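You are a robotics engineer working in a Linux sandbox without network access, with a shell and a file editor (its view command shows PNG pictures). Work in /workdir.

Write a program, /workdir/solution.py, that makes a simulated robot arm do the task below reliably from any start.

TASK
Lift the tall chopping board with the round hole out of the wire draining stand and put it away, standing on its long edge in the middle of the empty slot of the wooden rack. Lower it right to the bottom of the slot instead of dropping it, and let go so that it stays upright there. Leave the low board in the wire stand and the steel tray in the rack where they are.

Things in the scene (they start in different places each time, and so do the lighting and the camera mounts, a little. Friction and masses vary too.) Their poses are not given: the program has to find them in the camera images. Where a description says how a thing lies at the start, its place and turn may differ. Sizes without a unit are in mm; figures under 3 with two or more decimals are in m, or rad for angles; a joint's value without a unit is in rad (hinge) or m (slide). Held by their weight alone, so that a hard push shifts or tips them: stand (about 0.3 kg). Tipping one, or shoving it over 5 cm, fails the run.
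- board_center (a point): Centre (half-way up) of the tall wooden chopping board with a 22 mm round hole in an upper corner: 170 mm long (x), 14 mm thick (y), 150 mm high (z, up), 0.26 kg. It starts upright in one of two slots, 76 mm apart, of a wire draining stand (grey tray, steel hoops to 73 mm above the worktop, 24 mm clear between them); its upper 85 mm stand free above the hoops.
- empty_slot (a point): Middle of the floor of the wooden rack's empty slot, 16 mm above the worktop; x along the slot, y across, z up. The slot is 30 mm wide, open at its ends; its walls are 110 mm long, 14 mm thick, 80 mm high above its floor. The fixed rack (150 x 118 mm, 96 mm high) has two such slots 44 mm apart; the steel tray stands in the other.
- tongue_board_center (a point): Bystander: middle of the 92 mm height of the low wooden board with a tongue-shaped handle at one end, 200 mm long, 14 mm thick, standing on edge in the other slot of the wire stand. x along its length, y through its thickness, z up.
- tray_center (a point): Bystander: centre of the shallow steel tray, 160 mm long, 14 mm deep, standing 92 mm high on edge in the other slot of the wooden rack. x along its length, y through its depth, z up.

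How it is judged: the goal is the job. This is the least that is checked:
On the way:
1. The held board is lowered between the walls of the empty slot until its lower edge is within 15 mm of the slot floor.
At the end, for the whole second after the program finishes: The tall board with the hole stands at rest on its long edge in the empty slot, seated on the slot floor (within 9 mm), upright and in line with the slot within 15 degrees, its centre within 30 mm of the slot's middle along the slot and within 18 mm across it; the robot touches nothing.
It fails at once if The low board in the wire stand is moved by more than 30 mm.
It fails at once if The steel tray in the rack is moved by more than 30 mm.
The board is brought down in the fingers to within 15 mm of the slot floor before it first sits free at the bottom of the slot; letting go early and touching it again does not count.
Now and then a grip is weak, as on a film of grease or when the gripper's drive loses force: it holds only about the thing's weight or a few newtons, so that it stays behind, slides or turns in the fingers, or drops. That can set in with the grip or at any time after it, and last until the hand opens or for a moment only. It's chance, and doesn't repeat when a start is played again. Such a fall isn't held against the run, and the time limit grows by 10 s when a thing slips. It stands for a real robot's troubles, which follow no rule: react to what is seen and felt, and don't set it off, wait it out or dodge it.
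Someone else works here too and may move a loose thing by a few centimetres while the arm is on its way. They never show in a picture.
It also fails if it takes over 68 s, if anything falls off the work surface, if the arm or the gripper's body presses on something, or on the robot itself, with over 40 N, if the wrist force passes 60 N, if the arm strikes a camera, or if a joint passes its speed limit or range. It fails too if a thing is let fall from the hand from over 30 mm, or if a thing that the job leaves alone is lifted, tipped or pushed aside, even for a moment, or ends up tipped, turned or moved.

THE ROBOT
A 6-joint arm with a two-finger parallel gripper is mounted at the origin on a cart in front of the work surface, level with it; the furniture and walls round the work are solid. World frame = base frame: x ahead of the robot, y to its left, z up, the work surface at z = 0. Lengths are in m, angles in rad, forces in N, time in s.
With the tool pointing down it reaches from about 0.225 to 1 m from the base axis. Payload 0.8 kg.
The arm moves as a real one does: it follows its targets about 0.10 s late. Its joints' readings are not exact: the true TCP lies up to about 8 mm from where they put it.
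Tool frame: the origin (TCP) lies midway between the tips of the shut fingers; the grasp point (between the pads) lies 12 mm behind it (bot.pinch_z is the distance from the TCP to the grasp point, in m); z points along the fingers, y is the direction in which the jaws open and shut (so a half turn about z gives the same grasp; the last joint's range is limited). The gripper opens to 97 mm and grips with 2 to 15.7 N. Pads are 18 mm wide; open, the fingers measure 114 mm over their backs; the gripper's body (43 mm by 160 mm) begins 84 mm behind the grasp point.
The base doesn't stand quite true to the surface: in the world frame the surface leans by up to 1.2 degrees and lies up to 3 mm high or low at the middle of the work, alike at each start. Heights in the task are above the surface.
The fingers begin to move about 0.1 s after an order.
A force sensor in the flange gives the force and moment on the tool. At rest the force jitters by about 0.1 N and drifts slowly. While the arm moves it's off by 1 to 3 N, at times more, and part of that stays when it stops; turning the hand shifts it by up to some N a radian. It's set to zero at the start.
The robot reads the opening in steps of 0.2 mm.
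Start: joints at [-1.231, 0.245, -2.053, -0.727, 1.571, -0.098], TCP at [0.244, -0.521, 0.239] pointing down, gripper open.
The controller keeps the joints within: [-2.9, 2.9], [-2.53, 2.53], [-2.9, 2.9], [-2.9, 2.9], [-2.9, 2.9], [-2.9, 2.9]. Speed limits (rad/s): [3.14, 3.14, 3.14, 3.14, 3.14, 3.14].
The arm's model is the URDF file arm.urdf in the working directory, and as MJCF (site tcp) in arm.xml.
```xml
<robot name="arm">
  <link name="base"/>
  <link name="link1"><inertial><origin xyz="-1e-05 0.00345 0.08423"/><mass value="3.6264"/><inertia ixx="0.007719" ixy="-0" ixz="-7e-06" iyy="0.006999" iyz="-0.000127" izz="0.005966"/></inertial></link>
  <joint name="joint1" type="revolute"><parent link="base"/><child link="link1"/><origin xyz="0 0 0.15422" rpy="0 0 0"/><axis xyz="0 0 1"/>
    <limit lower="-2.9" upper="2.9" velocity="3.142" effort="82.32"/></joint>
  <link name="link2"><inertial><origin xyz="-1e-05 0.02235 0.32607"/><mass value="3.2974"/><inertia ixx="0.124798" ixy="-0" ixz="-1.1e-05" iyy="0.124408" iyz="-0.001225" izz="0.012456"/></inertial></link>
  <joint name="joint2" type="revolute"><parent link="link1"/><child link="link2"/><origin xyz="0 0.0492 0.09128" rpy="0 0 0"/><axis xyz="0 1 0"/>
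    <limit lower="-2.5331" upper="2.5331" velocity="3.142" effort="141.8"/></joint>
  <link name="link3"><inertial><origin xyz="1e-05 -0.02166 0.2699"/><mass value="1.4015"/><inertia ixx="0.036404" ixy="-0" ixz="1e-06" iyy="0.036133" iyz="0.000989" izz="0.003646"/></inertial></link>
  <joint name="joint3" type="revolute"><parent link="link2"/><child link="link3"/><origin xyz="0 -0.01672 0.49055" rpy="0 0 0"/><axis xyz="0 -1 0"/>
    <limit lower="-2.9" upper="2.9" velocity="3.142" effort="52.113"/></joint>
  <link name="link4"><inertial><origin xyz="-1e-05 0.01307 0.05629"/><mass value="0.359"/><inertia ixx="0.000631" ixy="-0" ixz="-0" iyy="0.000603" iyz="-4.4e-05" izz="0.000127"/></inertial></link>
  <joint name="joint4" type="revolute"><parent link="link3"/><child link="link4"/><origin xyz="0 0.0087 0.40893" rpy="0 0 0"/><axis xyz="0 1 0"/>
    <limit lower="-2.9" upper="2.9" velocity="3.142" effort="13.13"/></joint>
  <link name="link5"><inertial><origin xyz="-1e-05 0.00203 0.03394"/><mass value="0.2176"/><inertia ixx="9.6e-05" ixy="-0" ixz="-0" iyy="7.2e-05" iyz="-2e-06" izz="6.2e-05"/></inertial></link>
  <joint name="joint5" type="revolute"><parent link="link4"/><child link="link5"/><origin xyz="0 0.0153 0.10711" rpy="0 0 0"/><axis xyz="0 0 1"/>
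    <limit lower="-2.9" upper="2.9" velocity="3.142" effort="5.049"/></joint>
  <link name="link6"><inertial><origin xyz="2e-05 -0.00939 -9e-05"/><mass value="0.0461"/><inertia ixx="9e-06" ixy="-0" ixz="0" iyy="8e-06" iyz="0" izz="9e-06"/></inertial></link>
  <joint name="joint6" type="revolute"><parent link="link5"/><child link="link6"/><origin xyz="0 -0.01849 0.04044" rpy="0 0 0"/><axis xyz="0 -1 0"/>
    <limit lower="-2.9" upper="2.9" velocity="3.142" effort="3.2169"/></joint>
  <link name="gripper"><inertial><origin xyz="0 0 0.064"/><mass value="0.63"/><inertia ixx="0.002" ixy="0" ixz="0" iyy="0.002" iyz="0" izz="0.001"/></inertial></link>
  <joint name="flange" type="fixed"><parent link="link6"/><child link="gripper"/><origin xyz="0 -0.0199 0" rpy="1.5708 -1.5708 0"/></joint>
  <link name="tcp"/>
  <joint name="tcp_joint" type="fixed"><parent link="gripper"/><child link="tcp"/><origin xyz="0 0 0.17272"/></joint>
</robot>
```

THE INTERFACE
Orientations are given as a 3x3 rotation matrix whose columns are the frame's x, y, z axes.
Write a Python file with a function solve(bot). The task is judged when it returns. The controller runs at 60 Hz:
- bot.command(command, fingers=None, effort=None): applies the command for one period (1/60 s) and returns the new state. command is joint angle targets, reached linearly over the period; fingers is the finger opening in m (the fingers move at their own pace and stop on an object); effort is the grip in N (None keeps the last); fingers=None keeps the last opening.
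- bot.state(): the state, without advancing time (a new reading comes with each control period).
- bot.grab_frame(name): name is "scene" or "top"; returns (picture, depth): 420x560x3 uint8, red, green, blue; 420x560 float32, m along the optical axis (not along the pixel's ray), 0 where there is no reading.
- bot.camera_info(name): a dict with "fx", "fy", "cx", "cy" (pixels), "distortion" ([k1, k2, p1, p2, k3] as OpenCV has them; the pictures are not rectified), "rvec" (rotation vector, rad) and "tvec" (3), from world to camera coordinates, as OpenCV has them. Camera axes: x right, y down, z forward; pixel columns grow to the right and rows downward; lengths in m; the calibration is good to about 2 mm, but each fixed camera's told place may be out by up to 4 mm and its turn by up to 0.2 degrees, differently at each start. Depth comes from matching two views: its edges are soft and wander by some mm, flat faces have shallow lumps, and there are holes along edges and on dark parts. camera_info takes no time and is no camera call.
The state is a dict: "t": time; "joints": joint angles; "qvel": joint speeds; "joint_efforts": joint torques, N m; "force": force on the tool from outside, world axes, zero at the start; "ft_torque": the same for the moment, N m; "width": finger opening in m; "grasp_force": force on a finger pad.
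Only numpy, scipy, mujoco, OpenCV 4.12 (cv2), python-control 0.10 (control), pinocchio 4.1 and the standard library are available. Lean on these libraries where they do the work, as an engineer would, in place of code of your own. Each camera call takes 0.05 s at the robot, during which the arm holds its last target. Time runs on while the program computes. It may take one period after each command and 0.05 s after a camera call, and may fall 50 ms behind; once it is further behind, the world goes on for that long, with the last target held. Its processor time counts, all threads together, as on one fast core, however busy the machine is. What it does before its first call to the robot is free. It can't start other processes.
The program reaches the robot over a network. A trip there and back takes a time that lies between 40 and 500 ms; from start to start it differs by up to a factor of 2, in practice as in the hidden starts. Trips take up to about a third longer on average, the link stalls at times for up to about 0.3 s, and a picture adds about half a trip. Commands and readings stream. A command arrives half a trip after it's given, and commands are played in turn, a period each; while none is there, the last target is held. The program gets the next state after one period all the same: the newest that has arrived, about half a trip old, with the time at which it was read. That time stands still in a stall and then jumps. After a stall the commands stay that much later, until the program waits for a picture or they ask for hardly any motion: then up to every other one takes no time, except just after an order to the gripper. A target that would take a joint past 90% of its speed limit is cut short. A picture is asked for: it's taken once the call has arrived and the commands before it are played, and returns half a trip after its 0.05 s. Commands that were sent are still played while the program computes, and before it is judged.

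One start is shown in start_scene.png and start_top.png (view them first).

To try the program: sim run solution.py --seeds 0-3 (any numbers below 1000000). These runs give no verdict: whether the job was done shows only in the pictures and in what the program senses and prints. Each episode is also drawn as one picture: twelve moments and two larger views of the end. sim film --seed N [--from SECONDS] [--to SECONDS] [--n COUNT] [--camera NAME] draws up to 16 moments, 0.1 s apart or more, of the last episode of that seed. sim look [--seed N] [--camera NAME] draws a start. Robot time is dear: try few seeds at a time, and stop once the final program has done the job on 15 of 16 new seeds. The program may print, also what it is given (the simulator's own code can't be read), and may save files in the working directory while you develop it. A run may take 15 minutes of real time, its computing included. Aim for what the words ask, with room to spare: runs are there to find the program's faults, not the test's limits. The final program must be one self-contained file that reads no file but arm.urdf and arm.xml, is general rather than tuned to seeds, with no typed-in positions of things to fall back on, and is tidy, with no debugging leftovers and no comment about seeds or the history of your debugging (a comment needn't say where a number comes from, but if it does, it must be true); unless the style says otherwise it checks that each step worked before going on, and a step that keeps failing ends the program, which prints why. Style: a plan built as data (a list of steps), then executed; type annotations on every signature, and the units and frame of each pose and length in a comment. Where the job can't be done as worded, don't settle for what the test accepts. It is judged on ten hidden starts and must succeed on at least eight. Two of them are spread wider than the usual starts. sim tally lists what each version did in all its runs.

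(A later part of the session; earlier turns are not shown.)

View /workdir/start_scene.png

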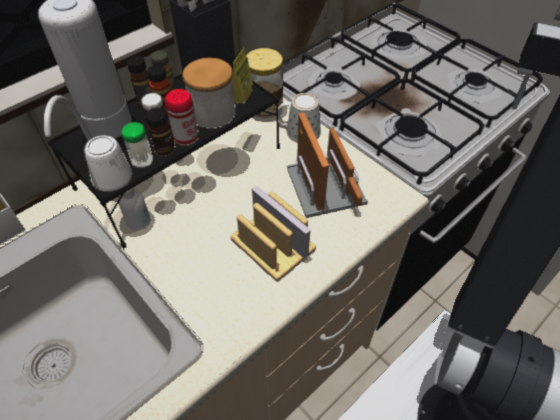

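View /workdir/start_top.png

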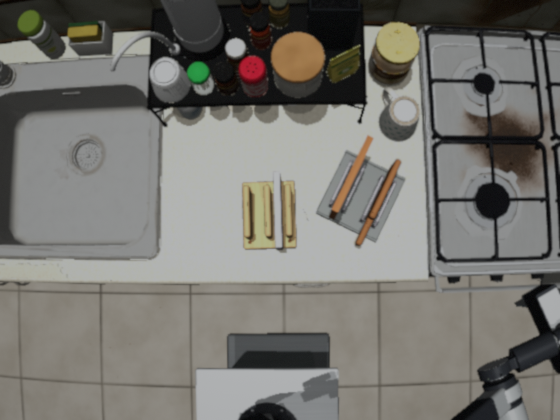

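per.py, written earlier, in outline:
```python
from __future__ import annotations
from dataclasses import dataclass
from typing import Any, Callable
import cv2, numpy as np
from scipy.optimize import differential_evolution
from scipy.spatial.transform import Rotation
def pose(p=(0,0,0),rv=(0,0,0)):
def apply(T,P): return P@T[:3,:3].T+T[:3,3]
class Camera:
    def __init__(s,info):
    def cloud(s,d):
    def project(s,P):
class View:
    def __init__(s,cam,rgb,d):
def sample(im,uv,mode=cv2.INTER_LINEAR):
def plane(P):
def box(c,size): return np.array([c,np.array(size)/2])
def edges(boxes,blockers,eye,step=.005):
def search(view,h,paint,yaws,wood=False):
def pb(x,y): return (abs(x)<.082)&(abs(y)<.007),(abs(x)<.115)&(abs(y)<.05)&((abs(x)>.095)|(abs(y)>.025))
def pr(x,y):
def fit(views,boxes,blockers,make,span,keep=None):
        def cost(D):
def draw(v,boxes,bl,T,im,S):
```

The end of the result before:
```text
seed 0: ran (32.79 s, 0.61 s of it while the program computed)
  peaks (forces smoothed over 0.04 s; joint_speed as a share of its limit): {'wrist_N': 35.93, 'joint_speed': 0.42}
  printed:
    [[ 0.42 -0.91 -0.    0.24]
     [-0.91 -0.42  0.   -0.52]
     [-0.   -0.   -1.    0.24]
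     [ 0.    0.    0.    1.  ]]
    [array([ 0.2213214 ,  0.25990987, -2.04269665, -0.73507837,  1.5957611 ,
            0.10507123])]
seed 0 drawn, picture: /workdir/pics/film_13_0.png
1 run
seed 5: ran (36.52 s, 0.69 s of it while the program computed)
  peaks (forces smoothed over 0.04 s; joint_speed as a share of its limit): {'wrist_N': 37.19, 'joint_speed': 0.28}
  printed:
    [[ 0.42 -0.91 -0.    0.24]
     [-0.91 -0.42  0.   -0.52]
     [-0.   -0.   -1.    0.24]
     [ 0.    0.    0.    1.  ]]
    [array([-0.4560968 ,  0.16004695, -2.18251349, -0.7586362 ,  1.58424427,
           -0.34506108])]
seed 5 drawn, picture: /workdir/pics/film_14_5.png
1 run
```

```bash
cd /workdir; cat > plot.py <<'E'
import sys,pickle,cv2,numpy as np,matplotlib;matplotlib.use('Agg');import matplotlib.pyplot as plt,mujoco
M=mujoco.MjModel.from_xml_path('arm.xml');D=mujoco.MjData(M)
def fk(q): D.qpos[:]=q;mujoco.mj_kinematics(M,D);return D.site_xpos[0].copy()
seeds=sys.argv[1:];f,ax=plt.subplots(5,len(seeds),figsize=(18,13),sharex='col',squeeze=False)
for k,s in enumerate(seeds):
    d=pickle.load(open(f'data/r{s}.pkl','rb'));L=d['log'];g=lambda n:np.array([l[2][n] for l in L]);t=g('t')
    P=np.array([fk(q) for q in g('joints')]);C=np.array([fk(l[0]) for l in L])
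    ax[0,k].plot(t,P[:,2]*1e3,t,C[:,2]*1e3);ax[1,k].plot(t,np.clip((P-C)*1e3,-6,6));ax[2,k].plot(t,np.clip(g('force'),-8,12));ax[3,k].plot(t,np.clip(g('ft_torque'),-.6,.6));ax[4,k].plot(t,np.minimum(g('width')*1e3,40),t,g('grasp_force'));ax[0,k].set_title(s)
    for a in ax[:,k]:a.grid()
plt.tight_layout();plt.savefig('pics/plot.png',dpi=95)
E
cat > frames.py <<'E'
import sys,pickle,cv2,numpy as np,mujoco
M=mujoco.MjModel.from_xml_path('arm.xml');D=mujoco.MjData(M)
d=pickle.load(open(f'data/r{sys.argv[1]}.pkl','rb'));tiles=[]
for n,k,st,(im,dep) in d['frames'][2:]:
    i=d['info'][n];D.qpos[:]=d['log'][k-1][0];mujoco.mj_kinematics(M,D)
    K=np.array([[i['fx'],0,i['cx']],[0,i['fy'],i['cy']],[0,0,1]]);u=cv2.projectPoints(D.site_xpos[0]-[0,0,.02],i['rvec'],i['tvec'],K,i['distortion'])[0][0,0]
    tiles.append(cv2.resize(cv2.getRectSubPix(im[...,::-1].copy(),(170,170),(float(int(u[0])),float(int(u[1])))),(440,440),interpolation=cv2.INTER_CUBIC))
while len(tiles)%4:tiles.append(tiles[0]*0)
cv2.imwrite(f'pics/frames{sys.argv[1]}.png',np.vstack([np.hstack(tiles[i:i+4]) for i in range(0,len(tiles),4)]))
E
python3 plot.py 0 5; python3 frames.py 0; python3 frames.py 5
```

View /workdir/pics/plot.png

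View /workdir/pics/frames0.png

View /workdir/pics/frames5.png

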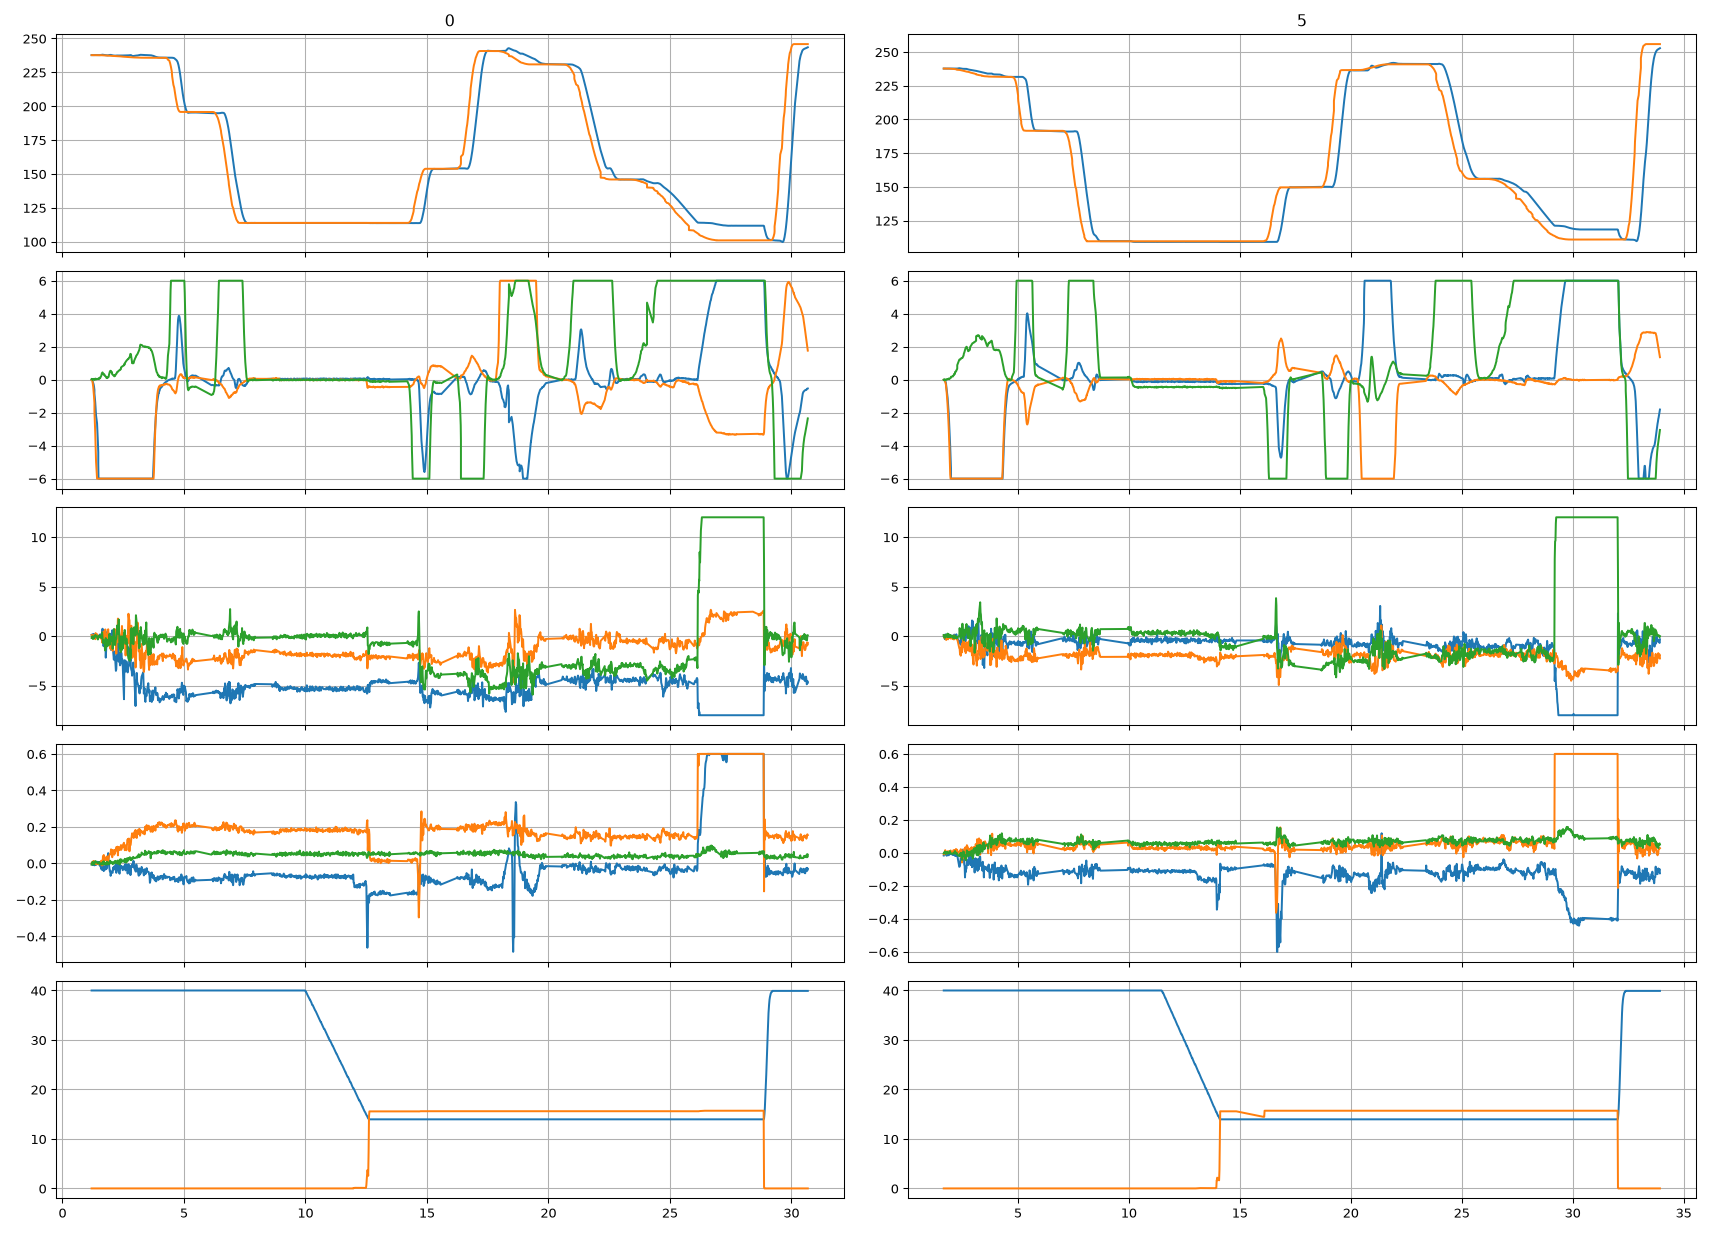

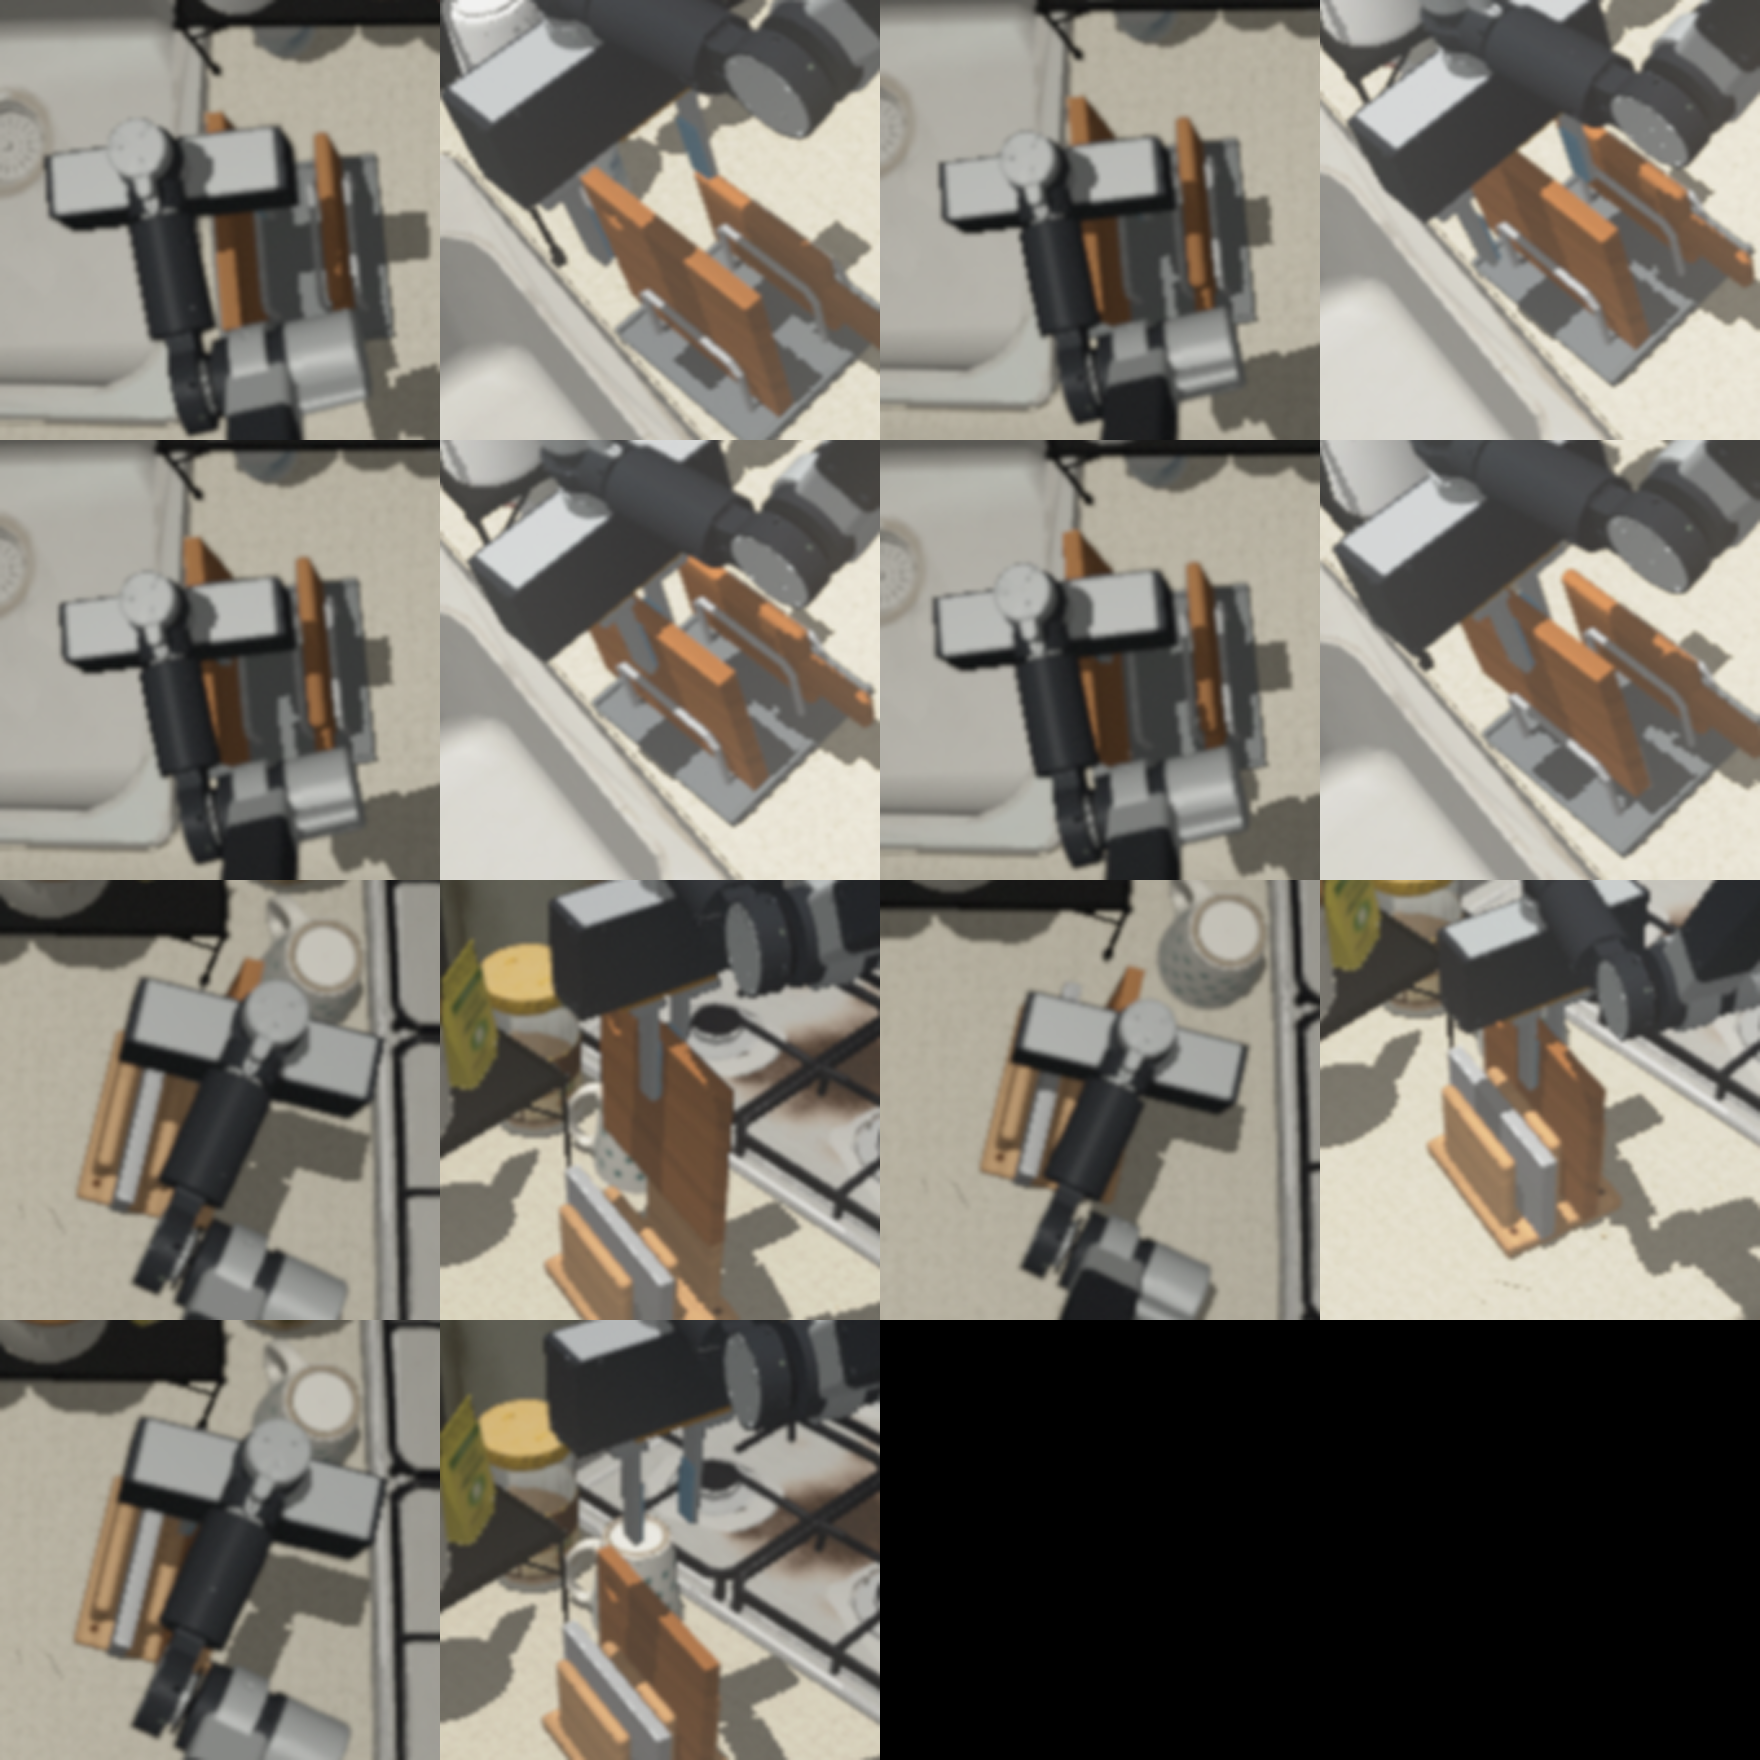

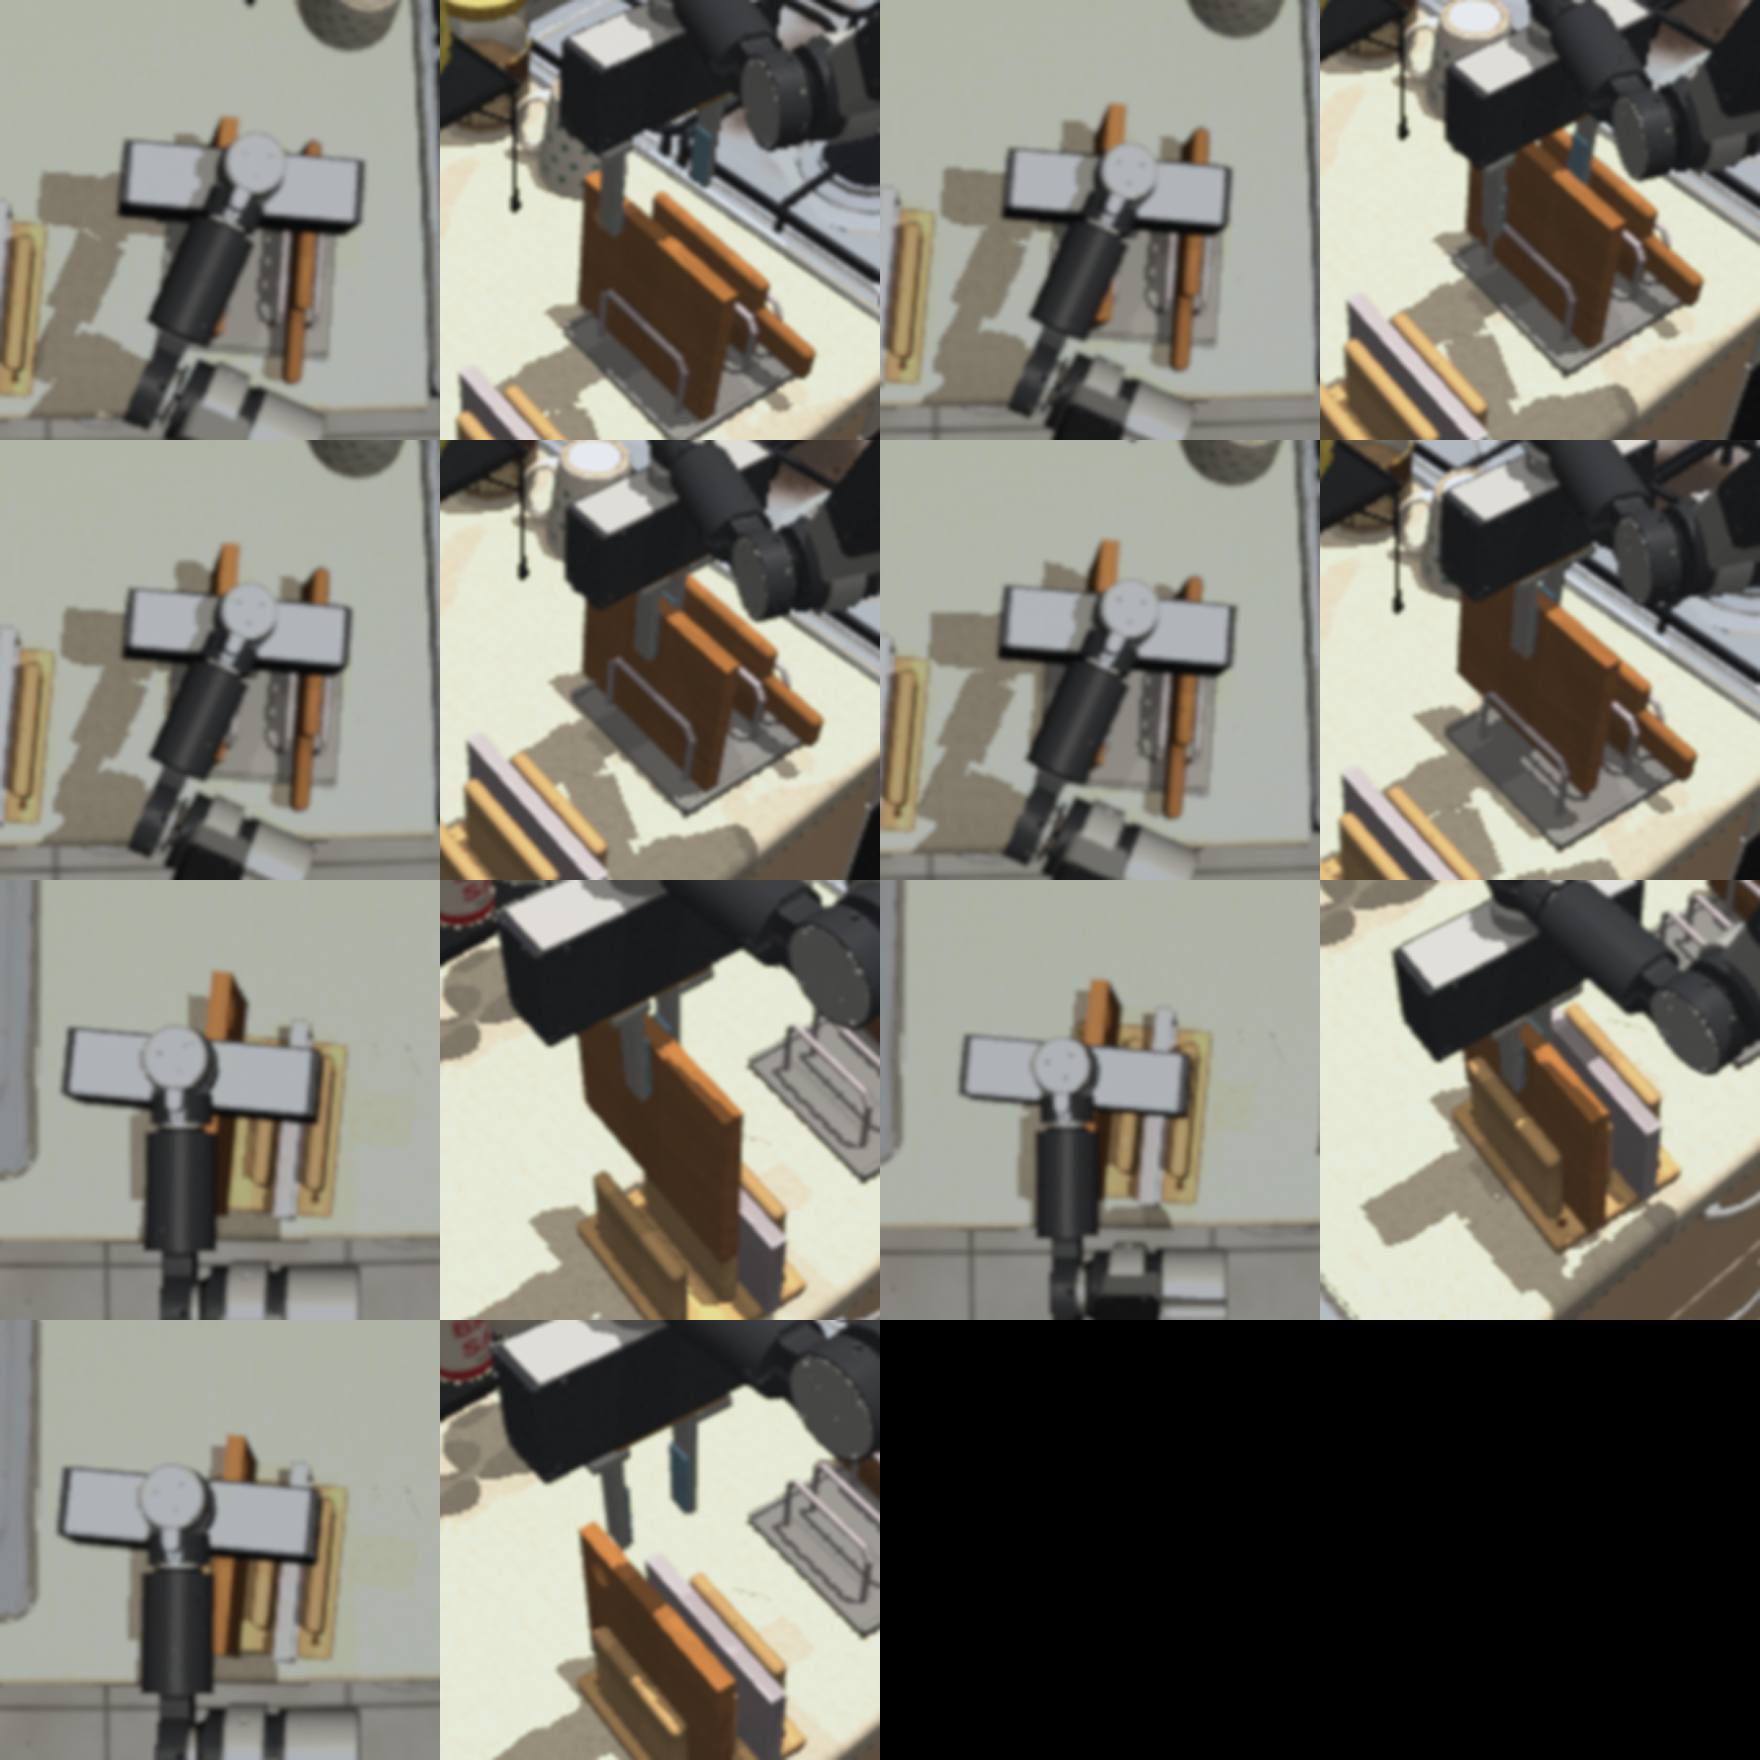

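```bash
cd /workdir; cp data/r0.pkl data/e0.pkl; cp data/r5.pkl data/e5.pkl; cat > body.py <<'E'
from per import *
import pickle,mujoco
np.set_printoptions(precision=1,suppress=True,linewidth=150)
M=mujoco.MjModel.from_xml_path('arm.xml');D=mujoco.MjData(M)
def fk(q):
    D.qpos[:]=q;mujoco.mj_kinematics(M,D);T=np.eye(4);T[:3,:3]=D.site_xmat[0].reshape(3,3);T[:3,3]=D.site_xpos[0];return T
tiles=[]
for s in (0,5):
    d=pickle.load(open(f'data/e{s}.pkl','rb'));cams={n:Camera(d['info'][n]) for n in('top','scene')};F=d['frames']
    for k in (2,8,10,14):
        V=[View(cams[f[0]],*f[3]) for f in F[k:k+2]];T=fk(F[k][2]['joints']);res=[]
        for H in np.arange(.05,.082,.003):
            B=[box((0,0,-.0955-H/2),(.043,.16,H))]
            r=fit(V,B,[],lambda x:T@pose(x[:3]),(.012,.012,.012));res.append((r[1],H,r[2],r[0],B))
        print(s,k,np.array([r[0]*100 for r in res]));b=max(res,key=lambda r:r[0]);print('   ',b[1],b[2]*1e3)
        for v in V:
            im=cv2.resize(v.rgb[...,::-1],None,fx=3,fy=3,interpolation=cv2.INTER_CUBIC);draw(v,b[4],[],b[3],im,3)
            u=v.cam.project(apply(T,np.array([[0,0,-.11]])))[0]*3;tiles.append(cv2.getRectSubPix(im,(440,440),(float(int(u[0])),float(int(u[1])))))
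cv2.imwrite('pics/body.png',np.vstack([np.hstack(tiles[i:i+4]) for i in range(0,16,4)]))
for s in range(12):
    d=pickle.load(open(f'data/s{s}.pkl','rb'));o=[]
    for n in('top','scene'):
        v=View(Camera(d[n+'_info']),*d[n][0]);P=v.P;R=(P[...,0]>.37)&(P[...,0]<.67)&(abs(P[...,1])<.27)
        f=v.feat[...,1:]/1.5*100
        o+=[np.percentile(f[R&(P[...,2]>.135)&(P[...,2]<.17)],[20,60],axis=0).T.ravel(),np.median(f[R&(abs(P[...,2])<.01)],0)]
    print(s,*o)
E
python3 body.py
```

View /workdir/pics/body.png

```text
0 2 [26.3 27.2 27.  26.9 26.  25.8 27.2 28.3 27.3 25.6 21.6]
    0.07100000000000002 [7.1 0.7 6.4]
0 8 [26.1 26.9 26.6 26.6 26.2 25.6 27.7 27.9 27.  25.9 23.6]
    0.07100000000000002 [6.8 1.6 6.7]
0 10 [29.3 29.9 28.5 28.9 28.7 29.3 33.1 32.2 30.5 28.1 24.9]
    0.06800000000000002 [7.5 3.9 2.6]
0 14 [27.4 27.7 28.1 28.5 28.6 29.1 32.4 32.1 31.  28.8 25.2]
    0.06800000000000002 [7.3 3.6 1.9]
5 2 [28.8 29.5 29.  29.3 31.  32.1 32.6 32.4 31.  29.8 28.2]
    0.06800000000000002 [  1.7  -3.6 -10.8]
5 8 [30.2 30.4 29.9 30.1 31.3 31.9 31.6 31.4 30.2 28.3 27.2]
    0.06500000000000002 [  1.   -3.7 -13.2]
5 10 [32.7 32.6 32.4 32.4 32.1 33.4 33.6 32.3 30.7 28.9 28. ]
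    0.06800000000000002 [ 2.2 -3.3 -9.5]
5 14 [32.5 32.3 32.2 32.4 32.1 33.3 32.9 31.6 29.8 28.  27. ]
    0.06500000000000002 [  2.2  -4.1 -11.1]
0 [74.5 75.9 32.9 33.6] [12.1  2.8] [49.9 71.  25.  33.6] [13.7  3.4]
1 [84.6 85.9 38.3 38.9] [17.8  4.5] [71.6 91.6 34.9 41.7] [22.1  6.1]
2 [76.5 78.8 31.4 32.3] [13.5  3.6] [77.1 84.9 33.8 36. ] [15.6  4.7]
3 [51.6 73.5 25.8 31.3] [10.8  2.8] [58.  72.9 26.1 31.4] [13.6  3.4]
4 [70.4 73.1 27.  30.4] [ 1.6 -2.1] [38.4 76.8 18.4 35.3] [11.  -0.9]
5 [81.4 83.6 33.4 34.6] [ 3.9 -2.2] [64.1 86.2 29.7 37.6] [ 8.5 -1.7]
6 [50.8 61.3 24.7 27.4] [ 1.2 -0.6] [41.  73.1 20.2 32.9] [8.  0.9]
7 [78.6 80.3 34.2 35.1] [ 7.9 -0.6] [39.3 73.7 19.7 33.9] [11.9  2.5]
8 [82.6 84.7 34.4 36.2] [ 5.5 -3.2] [52.  86.5 25.1 39.2] [16.1  0.9]
9 [77.  80.5 31.6 32.6] [ 7.6 -1. ] [68.2 77.7 30.6 34. ] [7.6 1.6]
10 [66.3 68.1 31.1 31.8] [14.6  4.4] [50.2 72.  25.2 34.9] [20.3  6.5]
11 [76.9 77.7 31.9 32.6] [12.   3.3] [76.8 80.5 33.8 35.3] [15.3  4.9]
```

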